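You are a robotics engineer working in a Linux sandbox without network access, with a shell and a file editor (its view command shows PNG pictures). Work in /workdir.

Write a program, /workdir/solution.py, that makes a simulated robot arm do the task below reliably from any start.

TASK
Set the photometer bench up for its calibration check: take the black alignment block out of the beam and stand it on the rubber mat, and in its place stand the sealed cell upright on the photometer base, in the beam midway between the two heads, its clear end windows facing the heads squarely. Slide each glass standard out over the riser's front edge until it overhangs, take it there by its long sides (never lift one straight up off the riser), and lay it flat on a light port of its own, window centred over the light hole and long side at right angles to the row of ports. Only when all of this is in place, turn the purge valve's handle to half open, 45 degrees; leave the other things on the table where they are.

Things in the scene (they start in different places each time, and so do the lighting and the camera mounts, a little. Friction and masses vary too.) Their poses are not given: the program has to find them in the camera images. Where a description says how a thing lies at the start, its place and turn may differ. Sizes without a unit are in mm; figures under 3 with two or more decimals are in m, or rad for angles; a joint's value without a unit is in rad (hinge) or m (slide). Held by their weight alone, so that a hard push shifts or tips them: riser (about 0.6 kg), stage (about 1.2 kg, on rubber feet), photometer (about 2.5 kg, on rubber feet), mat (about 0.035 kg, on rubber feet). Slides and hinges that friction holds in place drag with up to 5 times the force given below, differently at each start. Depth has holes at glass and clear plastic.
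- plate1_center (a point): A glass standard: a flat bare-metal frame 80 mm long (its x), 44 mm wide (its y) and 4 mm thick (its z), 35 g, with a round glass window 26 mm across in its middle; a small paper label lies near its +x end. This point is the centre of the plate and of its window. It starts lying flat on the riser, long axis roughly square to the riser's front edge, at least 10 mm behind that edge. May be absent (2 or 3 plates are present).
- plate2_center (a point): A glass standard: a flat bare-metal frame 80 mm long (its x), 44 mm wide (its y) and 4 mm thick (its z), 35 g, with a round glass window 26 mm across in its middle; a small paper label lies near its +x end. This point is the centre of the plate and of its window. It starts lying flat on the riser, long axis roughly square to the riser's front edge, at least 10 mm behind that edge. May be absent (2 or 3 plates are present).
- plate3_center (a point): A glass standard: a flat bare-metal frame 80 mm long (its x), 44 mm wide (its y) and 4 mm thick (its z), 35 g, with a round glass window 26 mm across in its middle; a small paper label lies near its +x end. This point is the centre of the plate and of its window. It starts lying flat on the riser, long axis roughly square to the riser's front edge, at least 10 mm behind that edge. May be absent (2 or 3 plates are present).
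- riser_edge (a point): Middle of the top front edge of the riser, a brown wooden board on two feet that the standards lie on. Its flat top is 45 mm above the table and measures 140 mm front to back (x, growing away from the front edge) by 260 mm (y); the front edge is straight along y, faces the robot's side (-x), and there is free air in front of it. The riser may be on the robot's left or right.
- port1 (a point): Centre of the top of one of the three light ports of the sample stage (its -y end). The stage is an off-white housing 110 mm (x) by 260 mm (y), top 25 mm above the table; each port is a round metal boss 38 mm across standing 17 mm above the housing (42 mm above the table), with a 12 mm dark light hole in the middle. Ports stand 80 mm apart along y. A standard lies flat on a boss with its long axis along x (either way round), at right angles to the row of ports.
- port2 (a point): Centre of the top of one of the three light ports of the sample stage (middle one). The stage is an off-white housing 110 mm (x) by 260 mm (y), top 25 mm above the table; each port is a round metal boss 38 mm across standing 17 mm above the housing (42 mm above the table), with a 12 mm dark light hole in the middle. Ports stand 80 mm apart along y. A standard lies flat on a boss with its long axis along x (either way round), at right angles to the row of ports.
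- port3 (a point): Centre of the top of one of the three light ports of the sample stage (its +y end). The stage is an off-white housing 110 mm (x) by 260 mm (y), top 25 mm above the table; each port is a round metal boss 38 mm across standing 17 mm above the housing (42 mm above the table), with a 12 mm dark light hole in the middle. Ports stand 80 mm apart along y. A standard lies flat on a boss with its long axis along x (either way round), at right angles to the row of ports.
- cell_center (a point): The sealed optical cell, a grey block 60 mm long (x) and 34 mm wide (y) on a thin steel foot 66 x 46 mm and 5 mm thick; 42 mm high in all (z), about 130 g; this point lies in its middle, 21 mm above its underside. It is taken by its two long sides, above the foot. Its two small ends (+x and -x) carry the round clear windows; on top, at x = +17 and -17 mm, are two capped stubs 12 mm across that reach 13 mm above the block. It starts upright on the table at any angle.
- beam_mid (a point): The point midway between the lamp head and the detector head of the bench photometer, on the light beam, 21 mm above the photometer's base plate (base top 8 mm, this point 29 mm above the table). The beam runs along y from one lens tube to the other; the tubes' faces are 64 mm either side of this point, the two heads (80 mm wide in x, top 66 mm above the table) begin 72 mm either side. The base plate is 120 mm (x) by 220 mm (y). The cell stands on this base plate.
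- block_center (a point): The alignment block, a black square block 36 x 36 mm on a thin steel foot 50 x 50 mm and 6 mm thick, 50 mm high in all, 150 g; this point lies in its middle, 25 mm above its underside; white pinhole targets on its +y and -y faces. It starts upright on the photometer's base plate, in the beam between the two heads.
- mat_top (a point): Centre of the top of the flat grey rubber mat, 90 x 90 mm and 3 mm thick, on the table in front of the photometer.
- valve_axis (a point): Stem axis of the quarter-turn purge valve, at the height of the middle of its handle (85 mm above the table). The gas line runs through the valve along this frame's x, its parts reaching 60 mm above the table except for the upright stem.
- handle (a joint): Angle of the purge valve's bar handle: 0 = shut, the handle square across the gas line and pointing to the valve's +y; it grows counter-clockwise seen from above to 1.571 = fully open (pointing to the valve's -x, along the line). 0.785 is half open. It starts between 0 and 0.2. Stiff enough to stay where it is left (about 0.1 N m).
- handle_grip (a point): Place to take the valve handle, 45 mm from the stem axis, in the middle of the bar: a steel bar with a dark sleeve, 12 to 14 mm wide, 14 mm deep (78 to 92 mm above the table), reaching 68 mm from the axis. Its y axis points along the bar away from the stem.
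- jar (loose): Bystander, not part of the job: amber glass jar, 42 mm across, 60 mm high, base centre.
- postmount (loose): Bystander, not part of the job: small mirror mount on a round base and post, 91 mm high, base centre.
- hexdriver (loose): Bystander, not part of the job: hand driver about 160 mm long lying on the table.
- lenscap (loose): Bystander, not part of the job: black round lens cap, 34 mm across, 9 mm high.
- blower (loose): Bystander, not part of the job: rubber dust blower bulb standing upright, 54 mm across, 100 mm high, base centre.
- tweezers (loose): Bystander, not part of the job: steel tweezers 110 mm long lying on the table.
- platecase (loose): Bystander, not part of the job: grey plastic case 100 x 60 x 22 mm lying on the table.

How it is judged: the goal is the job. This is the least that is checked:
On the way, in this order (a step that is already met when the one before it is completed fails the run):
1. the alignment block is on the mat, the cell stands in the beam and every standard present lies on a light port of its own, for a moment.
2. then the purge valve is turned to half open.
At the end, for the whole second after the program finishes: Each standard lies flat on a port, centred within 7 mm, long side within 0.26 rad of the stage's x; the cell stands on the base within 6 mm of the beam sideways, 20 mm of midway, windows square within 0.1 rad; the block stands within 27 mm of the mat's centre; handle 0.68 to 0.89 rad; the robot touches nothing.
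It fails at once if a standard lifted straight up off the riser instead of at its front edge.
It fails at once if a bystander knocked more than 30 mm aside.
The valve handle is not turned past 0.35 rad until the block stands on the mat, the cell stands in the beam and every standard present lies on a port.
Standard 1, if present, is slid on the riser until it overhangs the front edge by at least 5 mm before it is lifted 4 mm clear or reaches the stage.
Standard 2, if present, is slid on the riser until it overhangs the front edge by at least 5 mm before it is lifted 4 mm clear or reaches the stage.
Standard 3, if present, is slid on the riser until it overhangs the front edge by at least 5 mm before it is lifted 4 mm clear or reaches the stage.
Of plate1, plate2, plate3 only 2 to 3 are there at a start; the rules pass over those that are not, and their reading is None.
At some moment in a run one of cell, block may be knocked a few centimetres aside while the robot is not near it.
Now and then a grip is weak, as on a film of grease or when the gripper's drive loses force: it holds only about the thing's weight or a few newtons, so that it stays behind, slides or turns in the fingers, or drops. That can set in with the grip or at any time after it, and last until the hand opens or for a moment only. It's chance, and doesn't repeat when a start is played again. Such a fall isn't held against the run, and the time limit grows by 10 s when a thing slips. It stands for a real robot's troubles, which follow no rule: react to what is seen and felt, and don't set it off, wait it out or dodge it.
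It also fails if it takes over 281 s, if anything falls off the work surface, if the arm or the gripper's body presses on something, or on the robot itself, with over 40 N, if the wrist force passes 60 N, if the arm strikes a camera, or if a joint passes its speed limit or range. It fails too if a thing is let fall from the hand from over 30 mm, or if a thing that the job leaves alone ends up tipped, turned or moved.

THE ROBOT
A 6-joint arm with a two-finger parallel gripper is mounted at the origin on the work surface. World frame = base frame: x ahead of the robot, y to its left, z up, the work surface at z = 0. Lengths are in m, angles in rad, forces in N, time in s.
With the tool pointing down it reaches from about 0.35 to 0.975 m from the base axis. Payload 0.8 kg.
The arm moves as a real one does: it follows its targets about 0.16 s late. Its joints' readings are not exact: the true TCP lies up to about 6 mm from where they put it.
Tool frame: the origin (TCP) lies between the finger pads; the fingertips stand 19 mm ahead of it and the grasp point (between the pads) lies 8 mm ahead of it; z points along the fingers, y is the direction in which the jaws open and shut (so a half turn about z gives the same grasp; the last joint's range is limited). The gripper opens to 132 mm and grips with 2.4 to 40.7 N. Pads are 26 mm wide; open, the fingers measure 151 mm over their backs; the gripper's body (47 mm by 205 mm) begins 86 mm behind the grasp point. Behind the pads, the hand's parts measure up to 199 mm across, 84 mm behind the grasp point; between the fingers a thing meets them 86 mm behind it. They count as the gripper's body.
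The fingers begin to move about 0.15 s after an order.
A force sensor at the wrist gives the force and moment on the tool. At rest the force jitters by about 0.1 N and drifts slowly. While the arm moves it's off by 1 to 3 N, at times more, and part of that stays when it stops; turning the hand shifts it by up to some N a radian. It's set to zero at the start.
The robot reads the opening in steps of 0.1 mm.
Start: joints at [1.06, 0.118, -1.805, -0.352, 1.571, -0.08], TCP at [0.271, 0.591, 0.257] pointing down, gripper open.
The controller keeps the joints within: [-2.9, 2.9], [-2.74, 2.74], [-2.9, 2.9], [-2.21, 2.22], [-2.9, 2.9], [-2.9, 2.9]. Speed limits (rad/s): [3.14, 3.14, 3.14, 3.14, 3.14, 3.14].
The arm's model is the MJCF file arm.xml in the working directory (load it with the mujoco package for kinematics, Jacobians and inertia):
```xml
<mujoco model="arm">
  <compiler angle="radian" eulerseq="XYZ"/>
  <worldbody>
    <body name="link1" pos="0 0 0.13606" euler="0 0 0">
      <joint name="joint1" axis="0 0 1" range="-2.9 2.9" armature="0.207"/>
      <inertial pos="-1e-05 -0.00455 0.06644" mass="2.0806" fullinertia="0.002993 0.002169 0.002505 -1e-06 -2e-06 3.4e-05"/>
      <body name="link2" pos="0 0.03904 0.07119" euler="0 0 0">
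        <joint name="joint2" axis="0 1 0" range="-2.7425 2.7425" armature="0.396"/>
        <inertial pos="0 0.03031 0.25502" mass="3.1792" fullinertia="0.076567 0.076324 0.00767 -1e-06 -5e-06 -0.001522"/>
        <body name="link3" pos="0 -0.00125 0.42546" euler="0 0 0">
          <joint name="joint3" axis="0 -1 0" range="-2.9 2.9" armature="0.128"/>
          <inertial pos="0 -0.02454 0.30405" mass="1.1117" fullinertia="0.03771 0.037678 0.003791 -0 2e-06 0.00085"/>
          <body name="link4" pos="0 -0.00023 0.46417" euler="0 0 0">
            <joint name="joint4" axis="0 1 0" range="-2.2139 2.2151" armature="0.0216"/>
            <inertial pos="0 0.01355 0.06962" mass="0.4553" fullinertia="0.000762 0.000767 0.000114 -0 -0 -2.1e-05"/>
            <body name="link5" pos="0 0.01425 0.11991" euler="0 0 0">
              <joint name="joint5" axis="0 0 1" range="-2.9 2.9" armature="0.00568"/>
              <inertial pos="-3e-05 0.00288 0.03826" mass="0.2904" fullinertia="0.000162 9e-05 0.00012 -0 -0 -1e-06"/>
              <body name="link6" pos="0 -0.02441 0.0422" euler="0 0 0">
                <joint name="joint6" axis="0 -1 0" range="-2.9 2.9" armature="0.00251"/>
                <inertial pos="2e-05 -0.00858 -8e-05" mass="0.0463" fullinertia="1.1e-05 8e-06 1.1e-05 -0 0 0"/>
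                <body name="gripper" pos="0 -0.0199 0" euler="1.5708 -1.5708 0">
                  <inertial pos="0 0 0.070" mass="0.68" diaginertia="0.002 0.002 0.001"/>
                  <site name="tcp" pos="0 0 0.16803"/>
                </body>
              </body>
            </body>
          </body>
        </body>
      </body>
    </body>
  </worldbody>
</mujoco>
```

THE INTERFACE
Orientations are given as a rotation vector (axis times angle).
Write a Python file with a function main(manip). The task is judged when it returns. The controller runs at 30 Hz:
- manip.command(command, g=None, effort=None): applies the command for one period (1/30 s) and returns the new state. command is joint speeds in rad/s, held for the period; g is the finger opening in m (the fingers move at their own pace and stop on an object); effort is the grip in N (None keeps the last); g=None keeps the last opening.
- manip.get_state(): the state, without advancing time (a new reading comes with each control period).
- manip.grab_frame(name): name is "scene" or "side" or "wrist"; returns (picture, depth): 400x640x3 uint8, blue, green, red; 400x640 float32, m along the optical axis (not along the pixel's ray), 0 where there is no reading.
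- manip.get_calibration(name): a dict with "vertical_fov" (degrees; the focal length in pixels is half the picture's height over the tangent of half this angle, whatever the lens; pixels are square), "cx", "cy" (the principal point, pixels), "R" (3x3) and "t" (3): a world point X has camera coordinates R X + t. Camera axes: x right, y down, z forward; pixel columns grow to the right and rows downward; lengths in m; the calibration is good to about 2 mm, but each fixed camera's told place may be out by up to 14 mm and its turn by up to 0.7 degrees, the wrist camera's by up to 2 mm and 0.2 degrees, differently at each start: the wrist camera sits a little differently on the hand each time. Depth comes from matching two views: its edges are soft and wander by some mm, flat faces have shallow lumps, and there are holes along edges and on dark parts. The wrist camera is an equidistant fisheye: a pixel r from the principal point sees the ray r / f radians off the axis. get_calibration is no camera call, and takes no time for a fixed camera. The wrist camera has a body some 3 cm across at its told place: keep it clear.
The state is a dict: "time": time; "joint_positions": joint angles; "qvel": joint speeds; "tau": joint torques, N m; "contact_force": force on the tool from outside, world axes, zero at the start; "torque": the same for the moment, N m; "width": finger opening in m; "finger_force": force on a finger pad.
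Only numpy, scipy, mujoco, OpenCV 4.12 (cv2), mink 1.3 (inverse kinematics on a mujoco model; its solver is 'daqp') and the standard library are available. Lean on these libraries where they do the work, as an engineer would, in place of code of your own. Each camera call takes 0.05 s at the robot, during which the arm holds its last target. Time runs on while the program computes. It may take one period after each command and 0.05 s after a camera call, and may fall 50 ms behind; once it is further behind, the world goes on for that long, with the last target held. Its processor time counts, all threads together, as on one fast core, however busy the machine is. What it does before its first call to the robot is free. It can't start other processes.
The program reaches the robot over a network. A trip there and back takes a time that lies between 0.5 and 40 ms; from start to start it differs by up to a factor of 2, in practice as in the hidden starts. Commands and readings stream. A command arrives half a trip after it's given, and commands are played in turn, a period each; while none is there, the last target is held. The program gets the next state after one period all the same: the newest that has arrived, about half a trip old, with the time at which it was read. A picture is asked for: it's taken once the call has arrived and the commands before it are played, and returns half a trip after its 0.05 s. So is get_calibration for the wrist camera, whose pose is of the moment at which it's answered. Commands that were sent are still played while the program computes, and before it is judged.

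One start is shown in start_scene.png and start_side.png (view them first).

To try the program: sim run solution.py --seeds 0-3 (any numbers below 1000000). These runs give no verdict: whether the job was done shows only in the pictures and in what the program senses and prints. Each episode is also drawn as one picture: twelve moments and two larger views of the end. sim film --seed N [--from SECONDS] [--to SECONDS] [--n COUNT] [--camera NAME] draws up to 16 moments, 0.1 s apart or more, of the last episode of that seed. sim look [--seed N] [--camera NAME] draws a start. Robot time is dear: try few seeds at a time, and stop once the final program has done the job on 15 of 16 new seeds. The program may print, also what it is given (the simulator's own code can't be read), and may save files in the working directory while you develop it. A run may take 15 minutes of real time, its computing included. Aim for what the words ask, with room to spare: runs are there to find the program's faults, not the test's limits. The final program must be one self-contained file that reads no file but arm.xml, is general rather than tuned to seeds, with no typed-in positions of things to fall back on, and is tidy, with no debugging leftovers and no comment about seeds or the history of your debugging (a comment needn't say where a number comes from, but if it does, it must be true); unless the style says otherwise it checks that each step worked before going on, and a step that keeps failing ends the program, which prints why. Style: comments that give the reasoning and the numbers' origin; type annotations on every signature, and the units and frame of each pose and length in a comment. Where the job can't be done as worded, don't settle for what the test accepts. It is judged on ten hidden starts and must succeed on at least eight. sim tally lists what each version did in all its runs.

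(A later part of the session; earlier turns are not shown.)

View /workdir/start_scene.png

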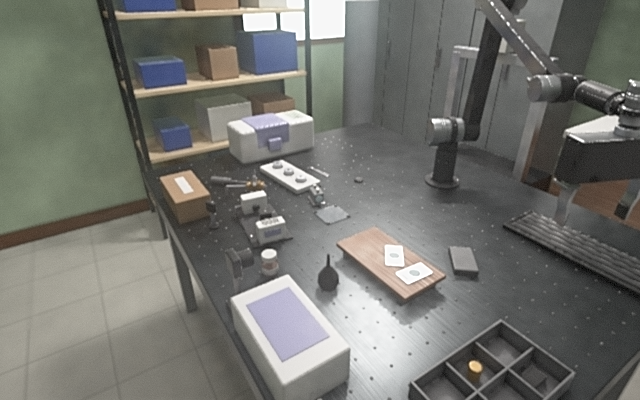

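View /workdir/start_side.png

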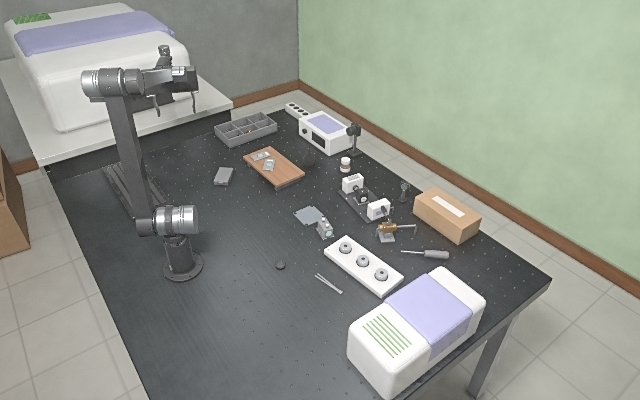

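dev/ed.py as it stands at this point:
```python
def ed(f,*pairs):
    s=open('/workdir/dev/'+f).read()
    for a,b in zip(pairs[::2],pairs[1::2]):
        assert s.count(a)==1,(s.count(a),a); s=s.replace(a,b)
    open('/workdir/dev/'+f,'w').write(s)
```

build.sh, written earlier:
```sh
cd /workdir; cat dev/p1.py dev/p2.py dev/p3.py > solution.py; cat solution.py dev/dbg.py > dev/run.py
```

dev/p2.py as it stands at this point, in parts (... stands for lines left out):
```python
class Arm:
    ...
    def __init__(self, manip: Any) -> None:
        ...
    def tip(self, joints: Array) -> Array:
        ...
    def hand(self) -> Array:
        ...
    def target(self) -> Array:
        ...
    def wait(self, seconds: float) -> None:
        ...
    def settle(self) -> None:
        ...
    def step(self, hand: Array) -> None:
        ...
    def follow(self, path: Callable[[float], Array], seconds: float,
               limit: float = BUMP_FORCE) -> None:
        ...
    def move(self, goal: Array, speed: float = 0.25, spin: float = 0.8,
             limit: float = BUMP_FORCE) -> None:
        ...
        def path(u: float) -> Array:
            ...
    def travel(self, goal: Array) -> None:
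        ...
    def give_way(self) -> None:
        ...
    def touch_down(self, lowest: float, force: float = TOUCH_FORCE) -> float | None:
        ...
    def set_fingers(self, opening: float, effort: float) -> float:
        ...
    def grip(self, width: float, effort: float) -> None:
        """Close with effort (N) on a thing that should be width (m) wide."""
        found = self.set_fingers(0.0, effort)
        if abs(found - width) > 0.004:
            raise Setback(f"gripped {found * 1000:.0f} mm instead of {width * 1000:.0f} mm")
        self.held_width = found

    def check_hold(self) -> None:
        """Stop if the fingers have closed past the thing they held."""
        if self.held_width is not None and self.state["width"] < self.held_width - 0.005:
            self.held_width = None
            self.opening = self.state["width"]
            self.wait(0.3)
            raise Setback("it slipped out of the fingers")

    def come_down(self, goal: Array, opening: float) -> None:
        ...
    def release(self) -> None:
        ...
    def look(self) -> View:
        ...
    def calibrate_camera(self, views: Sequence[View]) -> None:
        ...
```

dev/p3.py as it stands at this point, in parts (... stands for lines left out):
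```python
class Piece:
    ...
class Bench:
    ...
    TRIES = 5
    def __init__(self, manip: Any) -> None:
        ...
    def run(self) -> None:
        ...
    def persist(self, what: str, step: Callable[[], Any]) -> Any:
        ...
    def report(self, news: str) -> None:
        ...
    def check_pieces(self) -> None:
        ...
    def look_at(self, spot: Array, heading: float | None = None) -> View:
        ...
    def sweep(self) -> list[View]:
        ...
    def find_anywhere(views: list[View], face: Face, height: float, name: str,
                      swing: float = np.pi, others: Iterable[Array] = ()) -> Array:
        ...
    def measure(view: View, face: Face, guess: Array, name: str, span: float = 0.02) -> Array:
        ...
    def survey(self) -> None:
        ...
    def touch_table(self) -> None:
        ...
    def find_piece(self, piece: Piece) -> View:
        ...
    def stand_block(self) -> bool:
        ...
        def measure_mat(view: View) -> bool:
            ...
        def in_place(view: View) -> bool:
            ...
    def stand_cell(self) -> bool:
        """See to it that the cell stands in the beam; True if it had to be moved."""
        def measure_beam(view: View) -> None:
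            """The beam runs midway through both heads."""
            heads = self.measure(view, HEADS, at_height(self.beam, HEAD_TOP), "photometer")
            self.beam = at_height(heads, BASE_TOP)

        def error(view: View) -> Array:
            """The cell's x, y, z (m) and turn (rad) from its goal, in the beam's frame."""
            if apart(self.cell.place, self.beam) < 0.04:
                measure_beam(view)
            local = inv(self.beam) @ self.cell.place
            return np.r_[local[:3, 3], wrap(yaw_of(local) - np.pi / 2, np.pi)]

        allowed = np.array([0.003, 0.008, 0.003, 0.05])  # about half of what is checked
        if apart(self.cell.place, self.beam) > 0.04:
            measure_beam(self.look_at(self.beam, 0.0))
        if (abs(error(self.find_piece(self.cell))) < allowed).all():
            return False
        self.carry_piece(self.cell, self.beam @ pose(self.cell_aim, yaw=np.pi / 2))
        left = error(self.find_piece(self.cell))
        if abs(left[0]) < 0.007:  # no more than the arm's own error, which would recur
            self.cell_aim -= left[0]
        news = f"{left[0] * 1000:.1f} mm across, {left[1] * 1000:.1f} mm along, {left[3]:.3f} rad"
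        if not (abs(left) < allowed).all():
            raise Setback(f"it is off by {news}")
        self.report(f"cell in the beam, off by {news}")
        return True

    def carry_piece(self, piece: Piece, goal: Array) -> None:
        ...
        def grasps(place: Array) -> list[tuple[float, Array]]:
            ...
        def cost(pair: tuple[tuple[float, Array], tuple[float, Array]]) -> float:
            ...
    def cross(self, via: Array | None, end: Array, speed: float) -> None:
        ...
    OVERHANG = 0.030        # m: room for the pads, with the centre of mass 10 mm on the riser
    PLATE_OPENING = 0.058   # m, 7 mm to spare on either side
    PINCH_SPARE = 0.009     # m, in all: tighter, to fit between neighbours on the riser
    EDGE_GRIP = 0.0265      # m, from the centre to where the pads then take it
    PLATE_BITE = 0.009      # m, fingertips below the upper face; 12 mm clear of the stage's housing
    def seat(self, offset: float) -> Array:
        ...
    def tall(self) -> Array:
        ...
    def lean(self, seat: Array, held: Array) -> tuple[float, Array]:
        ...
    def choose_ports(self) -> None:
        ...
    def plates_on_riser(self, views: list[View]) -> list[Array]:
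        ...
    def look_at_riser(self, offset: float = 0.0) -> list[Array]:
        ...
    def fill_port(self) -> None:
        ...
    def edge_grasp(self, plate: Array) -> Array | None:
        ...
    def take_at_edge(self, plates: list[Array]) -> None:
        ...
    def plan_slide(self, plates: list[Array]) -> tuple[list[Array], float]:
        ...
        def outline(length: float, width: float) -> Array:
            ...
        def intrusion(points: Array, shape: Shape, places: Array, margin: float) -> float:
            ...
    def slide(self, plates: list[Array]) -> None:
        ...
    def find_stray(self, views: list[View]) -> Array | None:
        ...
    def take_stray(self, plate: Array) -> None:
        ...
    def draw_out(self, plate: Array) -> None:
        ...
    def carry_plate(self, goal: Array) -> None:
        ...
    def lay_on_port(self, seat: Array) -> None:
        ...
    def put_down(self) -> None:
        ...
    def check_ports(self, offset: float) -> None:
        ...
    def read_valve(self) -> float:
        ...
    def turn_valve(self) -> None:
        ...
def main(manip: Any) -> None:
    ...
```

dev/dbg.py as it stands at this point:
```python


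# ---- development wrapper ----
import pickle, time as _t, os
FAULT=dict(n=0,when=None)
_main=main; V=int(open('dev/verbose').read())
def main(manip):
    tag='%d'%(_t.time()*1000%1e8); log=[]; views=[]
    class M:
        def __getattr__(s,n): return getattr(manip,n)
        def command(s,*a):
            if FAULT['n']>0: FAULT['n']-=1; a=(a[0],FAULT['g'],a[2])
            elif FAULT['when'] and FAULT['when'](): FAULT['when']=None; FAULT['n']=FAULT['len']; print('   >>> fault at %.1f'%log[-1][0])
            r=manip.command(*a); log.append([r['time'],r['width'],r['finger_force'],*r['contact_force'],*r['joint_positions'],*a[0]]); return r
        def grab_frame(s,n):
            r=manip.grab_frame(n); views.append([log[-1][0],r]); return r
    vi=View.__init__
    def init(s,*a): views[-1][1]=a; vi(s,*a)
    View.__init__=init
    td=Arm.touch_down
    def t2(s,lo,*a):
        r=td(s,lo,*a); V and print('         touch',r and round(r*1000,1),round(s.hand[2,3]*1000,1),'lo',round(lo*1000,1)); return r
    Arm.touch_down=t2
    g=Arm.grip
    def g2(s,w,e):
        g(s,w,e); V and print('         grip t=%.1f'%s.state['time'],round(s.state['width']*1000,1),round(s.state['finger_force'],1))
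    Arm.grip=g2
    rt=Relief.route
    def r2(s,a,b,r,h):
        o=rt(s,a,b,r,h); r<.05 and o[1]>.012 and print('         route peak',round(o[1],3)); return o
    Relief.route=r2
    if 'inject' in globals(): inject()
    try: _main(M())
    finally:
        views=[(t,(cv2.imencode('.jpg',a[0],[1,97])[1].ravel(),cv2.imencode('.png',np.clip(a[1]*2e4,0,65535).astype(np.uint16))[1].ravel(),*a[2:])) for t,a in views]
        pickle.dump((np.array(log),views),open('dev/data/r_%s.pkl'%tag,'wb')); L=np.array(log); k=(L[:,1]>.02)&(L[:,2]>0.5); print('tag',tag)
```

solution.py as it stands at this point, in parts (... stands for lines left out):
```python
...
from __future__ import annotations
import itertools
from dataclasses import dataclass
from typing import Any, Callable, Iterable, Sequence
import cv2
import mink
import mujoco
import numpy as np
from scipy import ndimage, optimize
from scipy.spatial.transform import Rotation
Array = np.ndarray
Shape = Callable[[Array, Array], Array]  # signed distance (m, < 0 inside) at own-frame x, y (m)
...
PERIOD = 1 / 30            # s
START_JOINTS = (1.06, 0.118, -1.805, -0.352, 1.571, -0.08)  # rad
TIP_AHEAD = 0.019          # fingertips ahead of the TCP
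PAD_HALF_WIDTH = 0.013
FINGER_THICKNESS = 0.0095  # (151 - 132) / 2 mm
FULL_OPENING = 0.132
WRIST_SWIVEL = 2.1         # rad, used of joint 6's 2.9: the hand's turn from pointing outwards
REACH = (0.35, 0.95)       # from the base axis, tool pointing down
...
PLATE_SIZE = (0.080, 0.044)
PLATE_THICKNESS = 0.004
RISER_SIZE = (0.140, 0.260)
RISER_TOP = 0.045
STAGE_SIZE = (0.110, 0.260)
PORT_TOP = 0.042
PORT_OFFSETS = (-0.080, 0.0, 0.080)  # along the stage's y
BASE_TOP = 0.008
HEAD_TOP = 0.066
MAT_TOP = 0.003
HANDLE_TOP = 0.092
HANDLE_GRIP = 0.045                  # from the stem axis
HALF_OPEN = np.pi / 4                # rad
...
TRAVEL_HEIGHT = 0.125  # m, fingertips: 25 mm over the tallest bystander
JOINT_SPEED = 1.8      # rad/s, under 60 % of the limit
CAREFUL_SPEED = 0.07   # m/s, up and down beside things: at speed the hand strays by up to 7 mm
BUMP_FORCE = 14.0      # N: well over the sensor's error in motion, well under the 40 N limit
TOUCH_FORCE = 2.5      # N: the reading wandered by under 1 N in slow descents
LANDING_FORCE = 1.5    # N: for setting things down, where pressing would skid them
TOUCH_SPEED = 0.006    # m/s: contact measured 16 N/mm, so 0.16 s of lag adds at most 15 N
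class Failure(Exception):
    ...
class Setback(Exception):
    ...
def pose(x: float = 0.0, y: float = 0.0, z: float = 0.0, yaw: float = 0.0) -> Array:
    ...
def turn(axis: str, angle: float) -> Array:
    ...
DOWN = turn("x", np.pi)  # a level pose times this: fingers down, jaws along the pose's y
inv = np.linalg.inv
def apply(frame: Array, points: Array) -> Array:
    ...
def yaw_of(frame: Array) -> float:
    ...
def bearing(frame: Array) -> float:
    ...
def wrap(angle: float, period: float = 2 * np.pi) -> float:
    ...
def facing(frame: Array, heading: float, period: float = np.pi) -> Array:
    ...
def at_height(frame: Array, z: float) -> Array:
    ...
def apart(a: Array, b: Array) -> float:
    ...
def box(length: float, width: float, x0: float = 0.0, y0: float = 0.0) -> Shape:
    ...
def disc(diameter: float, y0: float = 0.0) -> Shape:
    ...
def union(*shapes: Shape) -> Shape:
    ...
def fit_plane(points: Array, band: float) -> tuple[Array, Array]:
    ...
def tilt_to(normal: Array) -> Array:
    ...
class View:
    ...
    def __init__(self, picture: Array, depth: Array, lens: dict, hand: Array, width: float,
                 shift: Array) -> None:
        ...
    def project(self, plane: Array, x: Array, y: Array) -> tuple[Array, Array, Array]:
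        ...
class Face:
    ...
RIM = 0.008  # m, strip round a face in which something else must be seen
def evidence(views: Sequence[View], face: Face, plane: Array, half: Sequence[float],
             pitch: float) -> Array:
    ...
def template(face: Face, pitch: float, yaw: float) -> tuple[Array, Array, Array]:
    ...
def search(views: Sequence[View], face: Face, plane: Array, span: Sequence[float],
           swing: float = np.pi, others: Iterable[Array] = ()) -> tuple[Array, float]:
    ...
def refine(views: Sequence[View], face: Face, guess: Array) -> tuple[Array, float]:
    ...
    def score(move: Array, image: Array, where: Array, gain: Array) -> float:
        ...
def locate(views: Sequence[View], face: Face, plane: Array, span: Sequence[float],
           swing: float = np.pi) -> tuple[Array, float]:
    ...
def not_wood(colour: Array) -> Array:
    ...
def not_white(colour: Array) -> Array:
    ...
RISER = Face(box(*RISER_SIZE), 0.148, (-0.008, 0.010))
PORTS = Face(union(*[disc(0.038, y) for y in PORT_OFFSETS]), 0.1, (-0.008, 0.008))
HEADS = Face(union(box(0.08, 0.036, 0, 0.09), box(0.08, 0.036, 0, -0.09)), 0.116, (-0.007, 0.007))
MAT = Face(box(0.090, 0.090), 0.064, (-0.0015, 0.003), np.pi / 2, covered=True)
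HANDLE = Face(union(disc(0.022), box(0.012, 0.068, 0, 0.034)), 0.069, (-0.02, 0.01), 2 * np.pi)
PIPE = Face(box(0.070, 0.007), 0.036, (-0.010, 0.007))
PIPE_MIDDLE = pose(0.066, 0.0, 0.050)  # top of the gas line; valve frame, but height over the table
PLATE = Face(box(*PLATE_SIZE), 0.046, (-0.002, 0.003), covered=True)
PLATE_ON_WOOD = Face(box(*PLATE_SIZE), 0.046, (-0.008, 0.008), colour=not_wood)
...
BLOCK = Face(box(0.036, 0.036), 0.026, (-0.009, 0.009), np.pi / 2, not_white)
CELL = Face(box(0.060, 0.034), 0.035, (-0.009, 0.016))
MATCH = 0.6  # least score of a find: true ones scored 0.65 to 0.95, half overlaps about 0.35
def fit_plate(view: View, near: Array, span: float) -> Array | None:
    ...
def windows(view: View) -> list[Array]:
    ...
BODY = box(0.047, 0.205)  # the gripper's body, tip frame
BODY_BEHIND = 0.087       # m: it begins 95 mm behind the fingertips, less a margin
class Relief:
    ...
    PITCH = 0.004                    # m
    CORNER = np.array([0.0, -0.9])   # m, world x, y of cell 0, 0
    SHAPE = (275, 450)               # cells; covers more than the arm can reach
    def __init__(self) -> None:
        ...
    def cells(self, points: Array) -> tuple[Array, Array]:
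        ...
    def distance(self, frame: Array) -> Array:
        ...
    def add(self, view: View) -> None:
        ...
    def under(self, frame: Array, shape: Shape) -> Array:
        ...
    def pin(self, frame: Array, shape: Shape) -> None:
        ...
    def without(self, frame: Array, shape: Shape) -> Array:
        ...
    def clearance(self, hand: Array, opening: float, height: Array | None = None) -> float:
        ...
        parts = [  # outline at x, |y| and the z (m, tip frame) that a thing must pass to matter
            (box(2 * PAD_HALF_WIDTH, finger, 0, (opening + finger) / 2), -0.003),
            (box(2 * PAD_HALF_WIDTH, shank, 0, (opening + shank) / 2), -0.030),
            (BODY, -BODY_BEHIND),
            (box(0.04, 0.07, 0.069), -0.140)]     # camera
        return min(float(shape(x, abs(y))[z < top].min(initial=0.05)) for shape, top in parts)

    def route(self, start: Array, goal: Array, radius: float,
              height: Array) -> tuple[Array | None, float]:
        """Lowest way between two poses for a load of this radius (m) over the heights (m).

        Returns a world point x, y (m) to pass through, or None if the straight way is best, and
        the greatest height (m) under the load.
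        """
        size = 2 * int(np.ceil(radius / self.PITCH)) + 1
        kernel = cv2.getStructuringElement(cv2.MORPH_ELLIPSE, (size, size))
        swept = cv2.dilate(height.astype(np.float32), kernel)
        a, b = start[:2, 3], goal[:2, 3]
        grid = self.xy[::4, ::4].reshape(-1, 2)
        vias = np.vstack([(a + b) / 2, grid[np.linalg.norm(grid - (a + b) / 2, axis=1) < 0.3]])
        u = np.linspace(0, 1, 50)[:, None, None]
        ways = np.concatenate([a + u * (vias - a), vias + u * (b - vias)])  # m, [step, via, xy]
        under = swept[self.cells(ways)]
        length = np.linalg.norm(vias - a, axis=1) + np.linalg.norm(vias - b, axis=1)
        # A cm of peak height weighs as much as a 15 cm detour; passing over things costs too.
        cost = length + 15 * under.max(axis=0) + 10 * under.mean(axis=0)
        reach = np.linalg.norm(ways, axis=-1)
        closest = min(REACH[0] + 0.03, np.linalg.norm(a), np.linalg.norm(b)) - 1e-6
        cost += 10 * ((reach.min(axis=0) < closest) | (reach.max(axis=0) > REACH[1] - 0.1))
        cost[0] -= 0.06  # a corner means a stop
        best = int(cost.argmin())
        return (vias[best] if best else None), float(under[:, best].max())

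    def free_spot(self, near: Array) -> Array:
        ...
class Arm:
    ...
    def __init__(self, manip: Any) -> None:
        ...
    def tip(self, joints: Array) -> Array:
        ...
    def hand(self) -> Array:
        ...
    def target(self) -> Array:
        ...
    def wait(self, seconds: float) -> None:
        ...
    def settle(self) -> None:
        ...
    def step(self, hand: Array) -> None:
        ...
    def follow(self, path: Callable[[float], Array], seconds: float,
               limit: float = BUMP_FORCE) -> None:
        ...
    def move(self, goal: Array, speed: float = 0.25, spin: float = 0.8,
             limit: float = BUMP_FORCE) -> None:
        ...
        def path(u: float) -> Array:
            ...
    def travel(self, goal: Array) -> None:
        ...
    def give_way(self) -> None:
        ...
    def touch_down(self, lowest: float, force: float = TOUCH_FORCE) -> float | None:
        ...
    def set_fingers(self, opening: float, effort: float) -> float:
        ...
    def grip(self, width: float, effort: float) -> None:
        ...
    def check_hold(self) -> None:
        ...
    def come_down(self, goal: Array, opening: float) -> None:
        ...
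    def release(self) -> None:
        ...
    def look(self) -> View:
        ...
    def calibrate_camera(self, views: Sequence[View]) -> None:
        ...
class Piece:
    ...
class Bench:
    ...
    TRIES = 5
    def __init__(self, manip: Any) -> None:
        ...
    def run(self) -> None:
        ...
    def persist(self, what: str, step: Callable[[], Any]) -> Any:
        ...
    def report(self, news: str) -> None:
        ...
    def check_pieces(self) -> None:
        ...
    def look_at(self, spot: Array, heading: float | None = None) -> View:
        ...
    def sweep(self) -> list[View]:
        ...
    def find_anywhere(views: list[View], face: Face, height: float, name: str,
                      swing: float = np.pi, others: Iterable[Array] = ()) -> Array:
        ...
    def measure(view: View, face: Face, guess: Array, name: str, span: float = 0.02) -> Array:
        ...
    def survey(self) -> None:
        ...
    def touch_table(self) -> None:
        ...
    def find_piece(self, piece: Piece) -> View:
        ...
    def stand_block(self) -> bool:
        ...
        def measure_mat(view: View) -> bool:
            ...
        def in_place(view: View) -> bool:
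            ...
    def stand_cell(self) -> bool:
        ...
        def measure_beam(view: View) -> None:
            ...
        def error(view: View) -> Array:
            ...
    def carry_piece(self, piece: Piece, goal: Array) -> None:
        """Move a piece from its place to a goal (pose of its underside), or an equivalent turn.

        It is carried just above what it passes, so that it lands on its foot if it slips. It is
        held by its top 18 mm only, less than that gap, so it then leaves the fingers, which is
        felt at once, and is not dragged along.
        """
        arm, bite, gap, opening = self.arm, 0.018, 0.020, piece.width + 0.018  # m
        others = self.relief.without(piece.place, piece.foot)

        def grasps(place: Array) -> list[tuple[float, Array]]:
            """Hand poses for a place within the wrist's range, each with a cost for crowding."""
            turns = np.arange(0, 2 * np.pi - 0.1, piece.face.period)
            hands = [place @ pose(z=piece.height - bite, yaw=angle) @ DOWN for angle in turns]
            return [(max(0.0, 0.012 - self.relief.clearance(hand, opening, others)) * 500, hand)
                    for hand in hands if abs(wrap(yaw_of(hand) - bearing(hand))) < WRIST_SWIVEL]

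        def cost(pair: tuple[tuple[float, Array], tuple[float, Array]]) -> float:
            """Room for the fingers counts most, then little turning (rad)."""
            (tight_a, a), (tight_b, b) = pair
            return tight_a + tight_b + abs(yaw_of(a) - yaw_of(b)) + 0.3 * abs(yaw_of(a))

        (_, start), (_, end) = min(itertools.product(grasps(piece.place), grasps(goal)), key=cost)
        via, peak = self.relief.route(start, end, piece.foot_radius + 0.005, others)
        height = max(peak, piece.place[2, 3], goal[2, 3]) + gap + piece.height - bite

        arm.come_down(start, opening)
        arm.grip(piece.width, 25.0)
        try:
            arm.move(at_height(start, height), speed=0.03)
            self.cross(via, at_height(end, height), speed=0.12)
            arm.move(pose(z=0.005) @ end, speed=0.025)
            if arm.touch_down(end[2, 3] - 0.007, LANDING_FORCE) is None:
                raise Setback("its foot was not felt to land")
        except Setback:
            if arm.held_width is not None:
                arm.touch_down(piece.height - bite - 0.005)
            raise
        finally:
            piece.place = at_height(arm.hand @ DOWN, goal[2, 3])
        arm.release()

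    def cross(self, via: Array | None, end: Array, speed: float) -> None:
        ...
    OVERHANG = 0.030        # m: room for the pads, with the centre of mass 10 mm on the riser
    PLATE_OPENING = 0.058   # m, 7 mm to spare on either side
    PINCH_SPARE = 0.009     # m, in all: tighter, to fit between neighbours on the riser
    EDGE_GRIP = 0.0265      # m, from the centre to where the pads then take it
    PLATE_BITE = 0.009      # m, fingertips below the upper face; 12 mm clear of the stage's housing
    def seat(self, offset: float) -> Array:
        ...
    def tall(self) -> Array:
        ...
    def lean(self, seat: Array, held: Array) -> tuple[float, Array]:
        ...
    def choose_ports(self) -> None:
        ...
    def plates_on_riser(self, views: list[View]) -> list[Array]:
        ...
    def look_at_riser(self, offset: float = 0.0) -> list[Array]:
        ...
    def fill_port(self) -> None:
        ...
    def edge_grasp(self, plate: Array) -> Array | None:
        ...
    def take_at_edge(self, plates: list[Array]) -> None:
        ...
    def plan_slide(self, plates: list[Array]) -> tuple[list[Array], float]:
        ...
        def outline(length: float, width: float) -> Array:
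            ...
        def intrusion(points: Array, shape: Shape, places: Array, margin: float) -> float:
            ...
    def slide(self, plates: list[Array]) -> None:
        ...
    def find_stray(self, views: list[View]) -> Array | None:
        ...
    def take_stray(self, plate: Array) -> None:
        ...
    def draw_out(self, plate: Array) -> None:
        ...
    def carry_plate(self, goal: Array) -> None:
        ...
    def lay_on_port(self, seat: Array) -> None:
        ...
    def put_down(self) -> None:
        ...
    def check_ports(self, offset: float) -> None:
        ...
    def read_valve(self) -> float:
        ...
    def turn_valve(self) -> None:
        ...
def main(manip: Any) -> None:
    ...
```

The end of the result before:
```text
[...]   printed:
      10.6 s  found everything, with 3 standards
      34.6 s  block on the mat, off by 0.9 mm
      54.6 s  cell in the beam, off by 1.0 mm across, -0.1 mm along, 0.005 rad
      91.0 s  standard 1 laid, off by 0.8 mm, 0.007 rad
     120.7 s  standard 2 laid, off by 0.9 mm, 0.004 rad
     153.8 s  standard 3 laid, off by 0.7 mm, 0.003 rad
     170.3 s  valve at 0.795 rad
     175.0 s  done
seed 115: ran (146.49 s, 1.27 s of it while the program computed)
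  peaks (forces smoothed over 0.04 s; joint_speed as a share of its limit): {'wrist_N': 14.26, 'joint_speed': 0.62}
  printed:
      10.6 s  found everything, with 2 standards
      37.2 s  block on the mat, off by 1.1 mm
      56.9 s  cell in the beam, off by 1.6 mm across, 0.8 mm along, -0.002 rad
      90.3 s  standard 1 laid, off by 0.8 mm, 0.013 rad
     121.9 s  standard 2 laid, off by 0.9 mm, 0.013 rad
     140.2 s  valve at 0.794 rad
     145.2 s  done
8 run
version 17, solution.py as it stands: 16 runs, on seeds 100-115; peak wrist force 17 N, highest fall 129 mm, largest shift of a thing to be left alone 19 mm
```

```bash
cd /workdir; sim film --seed 112 --from 42 --to 46.5 --n 16 --camera wrist; sim film --seed 112 --from 43.5 --to 46 --n 12 --camera scene
```

View /workdir/pics/part_3_112.png

View /workdir/pics/part_4_112.png

```text
picture: /workdir/pics/part_3_112.png
picture: /workdir/pics/part_4_112.png
```

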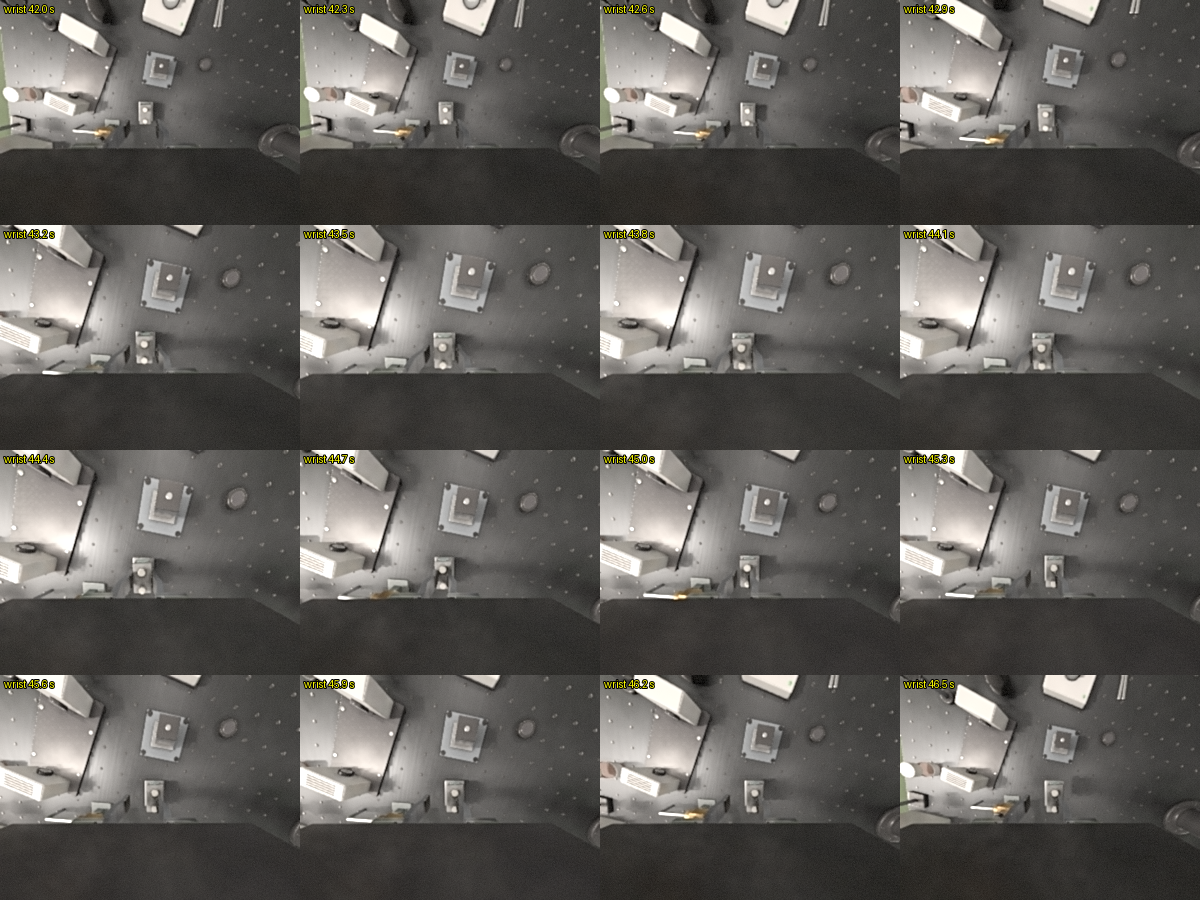

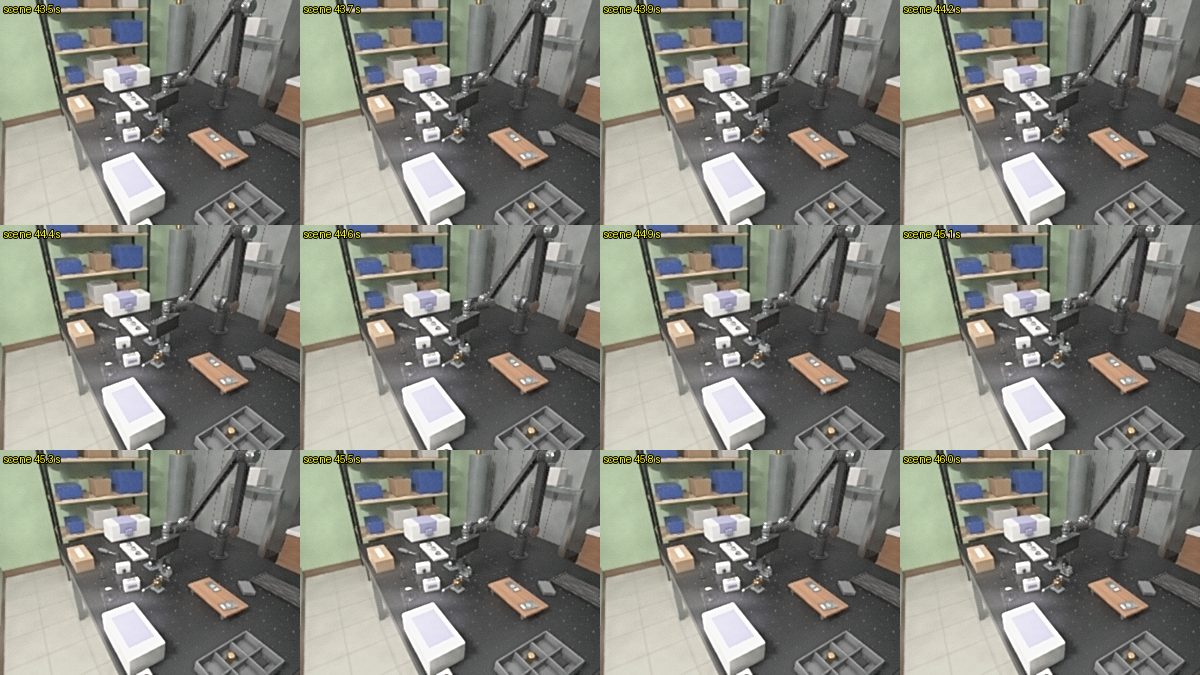

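```bash
cd /workdir; sim film --seed 112 --from 44.5 --to 46.4 --n 4 --camera wrist;  sim film --seed 112 --from 46.5 --to 52 --n 16 --camera wrist
```

View /workdir/pics/part_5_112.png

View /workdir/pics/part_6_112.png

```text
picture: /workdir/pics/part_5_112.png
picture: /workdir/pics/part_6_112.png
```

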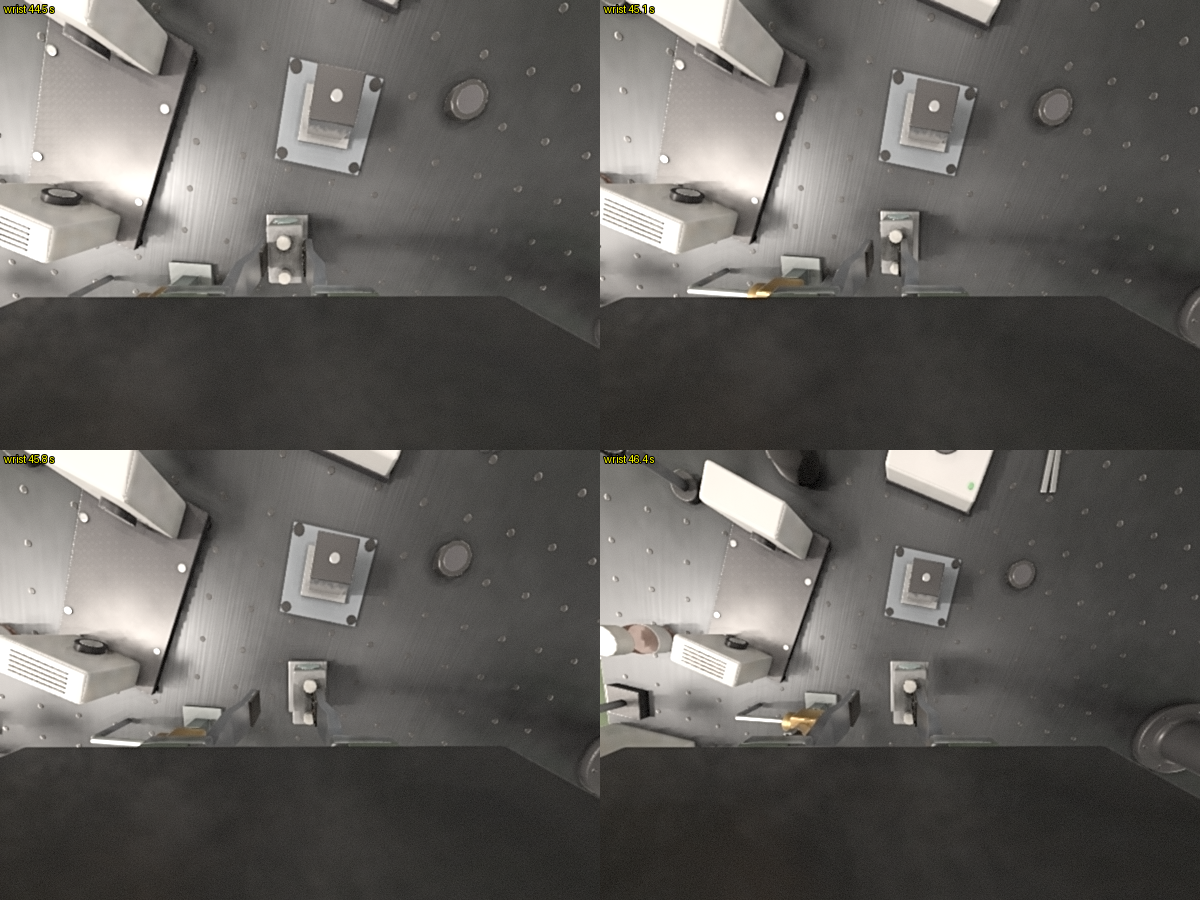

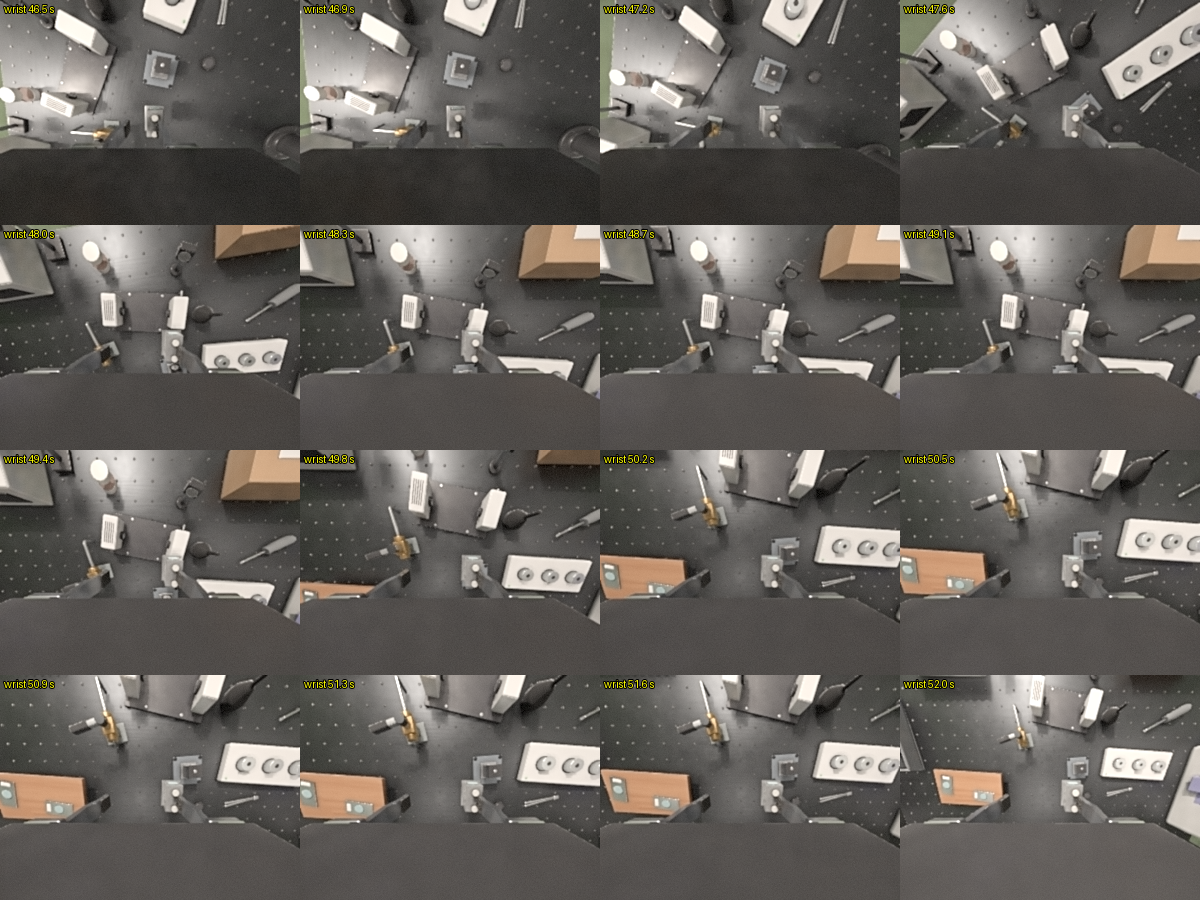

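```bash
cd /workdir/dev; python3 - <<'E'
from ed import ed
ed('p2.py','''        """Close with effort (N) on a thing that should be width (m) wide."""
        found = self.set_fingers(0.0, effort)
''','''        """Close with effort (N) on a thing that should be width (m) wide.

        The fingers are sent only 8 mm past that: enough to tell a slip by, while jaws that shut
        fully over a slipped cell would wedge a pad between its stubs.
        """
        found = self.set_fingers(width - 0.008, effort)
''','''            self.held_width = None
            self.opening = self.state["width"]
            self.wait(0.3)
''','''            self.held_width = None
            self.wait(0.3)
''')
ed('p3.py','''        if abs(left[0]) < 0.007:  # no more than the arm's own error, which would recur
            self.cell_aim -= left[0]
''','''        if abs(left[0]) < 0.007:
            # The arm's own error would recur, a lopsided grip would not: allow for half.
            self.cell_aim -= left[0] / 2
''')
E
sh build.sh; cat > stub.py <<'E'

def inject():
    cp=Bench.carry_piece; n=[0]
    def cp2(b,p,g):
        if p.name=='cell' and not n[0]:
            n[0]=1; a=b.arm
            FAULT.update(when=lambda:a.held_width is not None,g=p.width+.001,len=19)
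        return cp(b,p,g)
    Bench.carry_piece=cp2
E
cat run.py stub.py > inj_d.py; cd ..; echo 1 > dev/verbose; sim film --seed 112 --from 56 --to 112 --n 12 --camera side; sim run dev/inj_d.py --seeds 112; sim tally | tail -1
```

View /workdir/pics/part_7_112.png

```text
picture: /workdir/pics/part_7_112.png
seed 112: ran (176.41 s, 1.53 s of it while the program computed)
  peaks (forces smoothed over 0.04 s; joint_speed as a share of its limit): {'wrist_N': 14.4, 'joint_speed': 0.66}
  printed:
      10.6 s  found everything, with 2 standards
             touch -3.0 -3.1 lo -9.0
             grip t=26.8 35.9 25.0
             touch 37.0 37.0 lo 28.0
      35.7 s  block on the mat, off by 1.1 mm
             grip t=43.9 33.9 24.9
       >>> fault at 43.9
      45.1 s  could not stand the cell in the beam: it slipped out of the fingers
             grip t=55.9 33.9 24.9
             touch 32.3 32.2 lo 25.0
      67.1 s  cell in the beam, off by 1.5 mm across, -0.5 mm along, -0.004 rad
             touch 44.6 44.5 lo 41.0
             grip t=81.2 43.8 5.0
             grip t=88.5 43.7 19.9
             touch 37.7 37.7 lo 31.7
     102.1 s  standard 1 laid, off by 1.5 mm, 0.020 rad
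             touch 44.8 44.9 lo 41.0
             grip t=112.9 43.8 5.0
             grip t=120.8 43.7 20.0
             touch 37.6 37.6 lo 31.4
     133.4 s  standard 2 laid, off by 0.7 mm, 0.014 rad
             route peak 0.068
             grip t=141.5 33.9 25.0
             touch 33.0 33.0 lo 25.0
     154.3 s  cell in the beam, off by 1.1 mm across, -1.0 mm along, 0.007 rad
             grip t=164.1 12.0 25.0
     170.7 s  valve at 0.778 rad
     174.9 s  done
    tag 21626307
seed 112 drawn, picture: /workdir/pics/film_54_112.png
1 run
The program as it stands hasn't run.
```

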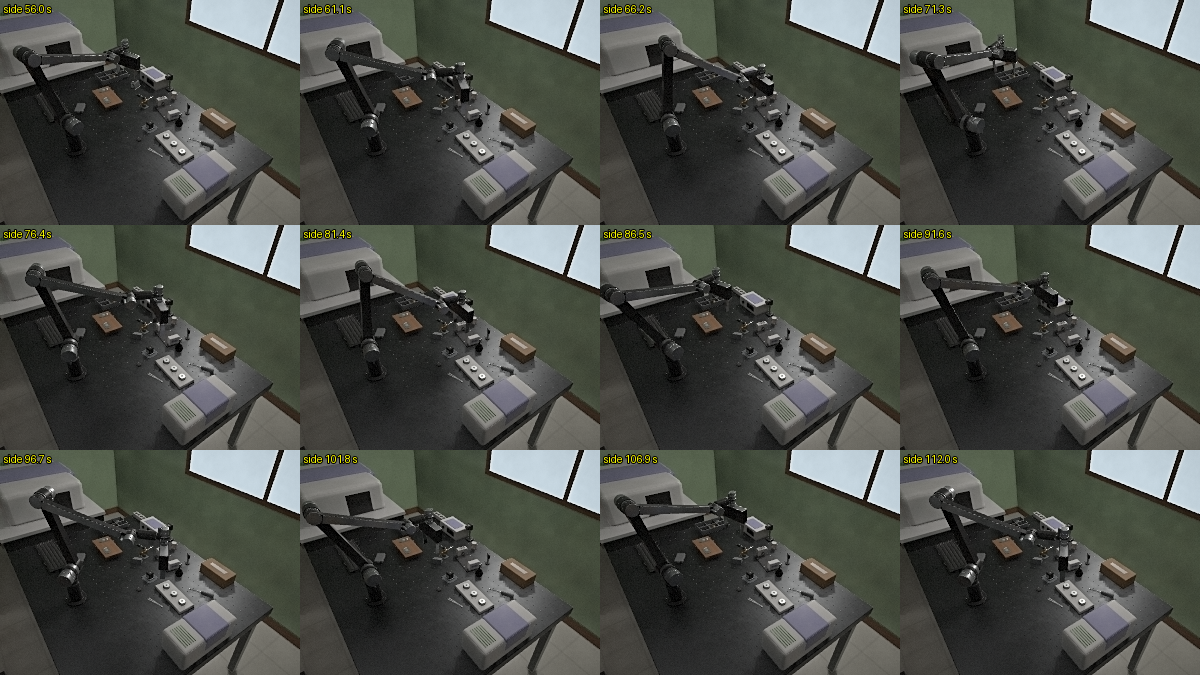

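```bash
cd /workdir/dev; python3 - <<'E'
from ed import ed
ed('p1.py','''    def route(self, start''','''    def swept(self, radius: float, height: Array) -> Array:
        """For each cell, the greatest of the heights (m) within radius (m) of it."""
        size = 2 * int(np.ceil(radius / self.PITCH)) + 1
        kernel = cv2.getStructuringElement(cv2.MORPH_ELLIPSE, (size, size))
        return cv2.dilate(height.astype(np.float32), kernel)

    def way_out(self, place: Array, radius: float, height: Array) -> Array:
        """Shortest shift (x, y; m, world) that frees a load of this radius (m) from its neighbours.

        place is the pose of its underside. Zero if it stands free, or if there is no short way.
        """
        rise = self.swept(radius, height) - place[2, 3]
        distance = np.where(rise < 0.005, self.distance(place), np.inf)
        if rise[self.cells(place[:3, 3])] < 0.015 or distance.min() > 0.04:
            return np.zeros(2)
        shift = self.xy[np.unravel_index(distance.argmin(), self.SHAPE)] - place[:2, 3]
        return shift * (1 + self.PITCH / max(distance.min(), 1e-3))  # a cell further, to be sure

    def route(self, start''','''        size = 2 * int(np.ceil(radius / self.PITCH)) + 1
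        kernel = cv2.getStructuringElement(cv2.MORPH_ELLIPSE, (size, size))
        swept = cv2.dilate(height.astype(np.float32), kernel)
        a, b''','''        a, b''',"under = swept[self.cells(ways)]","under = self.swept(radius, height)[self.cells(ways)]")
ed('p3.py','''        via, peak = self.relief.route(start, end, piece.foot_radius + 0.005, others)
''','''        # Knocked against a head, it has its foot under the lens tube and must be drawn clear.
        radius = piece.foot_radius + 0.005
        shift = self.relief.way_out(piece.place, radius, others)
        free = pose(*shift, 0.002) @ start
        via, peak = self.relief.route(free, end, radius, others)
''','''            arm.move(at_height(start, height), speed=0.03)
''','''            if shift.any():
                arm.move(at_height(start, free[2, 3]))
                arm.move(free, speed=0.03)
            arm.move(at_height(free, height), speed=0.03)
''')
ed('dbg.py',"    if 'inject' in","""    wo=Relief.way_out
    def w2(s,*a):
        o=wo(s,*a); o.any() and print('         way out',o.round(3)); return o
    Relief.way_out=w2
    if 'inject' in""")
E
sh build.sh; cd ..; awk 'length>100{print FILENAME": "FNR": "length}' solution.py; echo 0 > dev/verbose; sim run dev/run.py --seeds 8,112
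```

```text
seed 8: ran (175.9 s, 1.98 s of it while the program computed)
  peaks (forces smoothed over 0.04 s; joint_speed as a share of its limit): {'wrist_N': 14.89, 'joint_speed': 0.62}
  printed:
      10.6 s  found everything, with 3 standards
             way out [ 0.001 -0.021]
      39.8 s  block on the mat, off by 0.9 mm
      56.7 s  cell in the beam, off by 1.3 mm across, -2.3 mm along, -0.014 rad
      93.5 s  standard 1 laid, off by 2.7 mm, 0.011 rad
     122.9 s  standard 2 laid, off by 1.3 mm, 0.011 rad
     153.0 s  standard 3 laid, off by 1.0 mm, 0.010 rad
     170.1 s  valve at 0.771 rad
     174.3 s  done
    tag 22006253
seed 112: ran (161.93 s, 1.51 s of it while the program computed)
  peaks (forces smoothed over 0.04 s; joint_speed as a share of its limit): {'wrist_N': 14.7, 'joint_speed': 0.66}
  printed:
      10.6 s  found everything, with 2 standards
      35.7 s  block on the mat, off by 1.9 mm
      54.7 s  cell in the beam, off by 1.7 mm across, 1.0 mm along, 0.004 rad
      90.1 s  standard 1 laid, off by 1.8 mm, 0.020 rad
     121.5 s  standard 2 laid, off by 1.1 mm, 0.012 rad
             way out [0.002 0.016]
     139.9 s  cell in the beam, off by 0.7 mm across, -0.2 mm along, -0.005 rad
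     156.3 s  valve at 0.789 rad
     160.4 s  done
    tag 22006253
seed 8 drawn, picture: /workdir/pics/film_56_8.png
seed 112 drawn, picture: /workdir/pics/film_56_112.png
2 run
```

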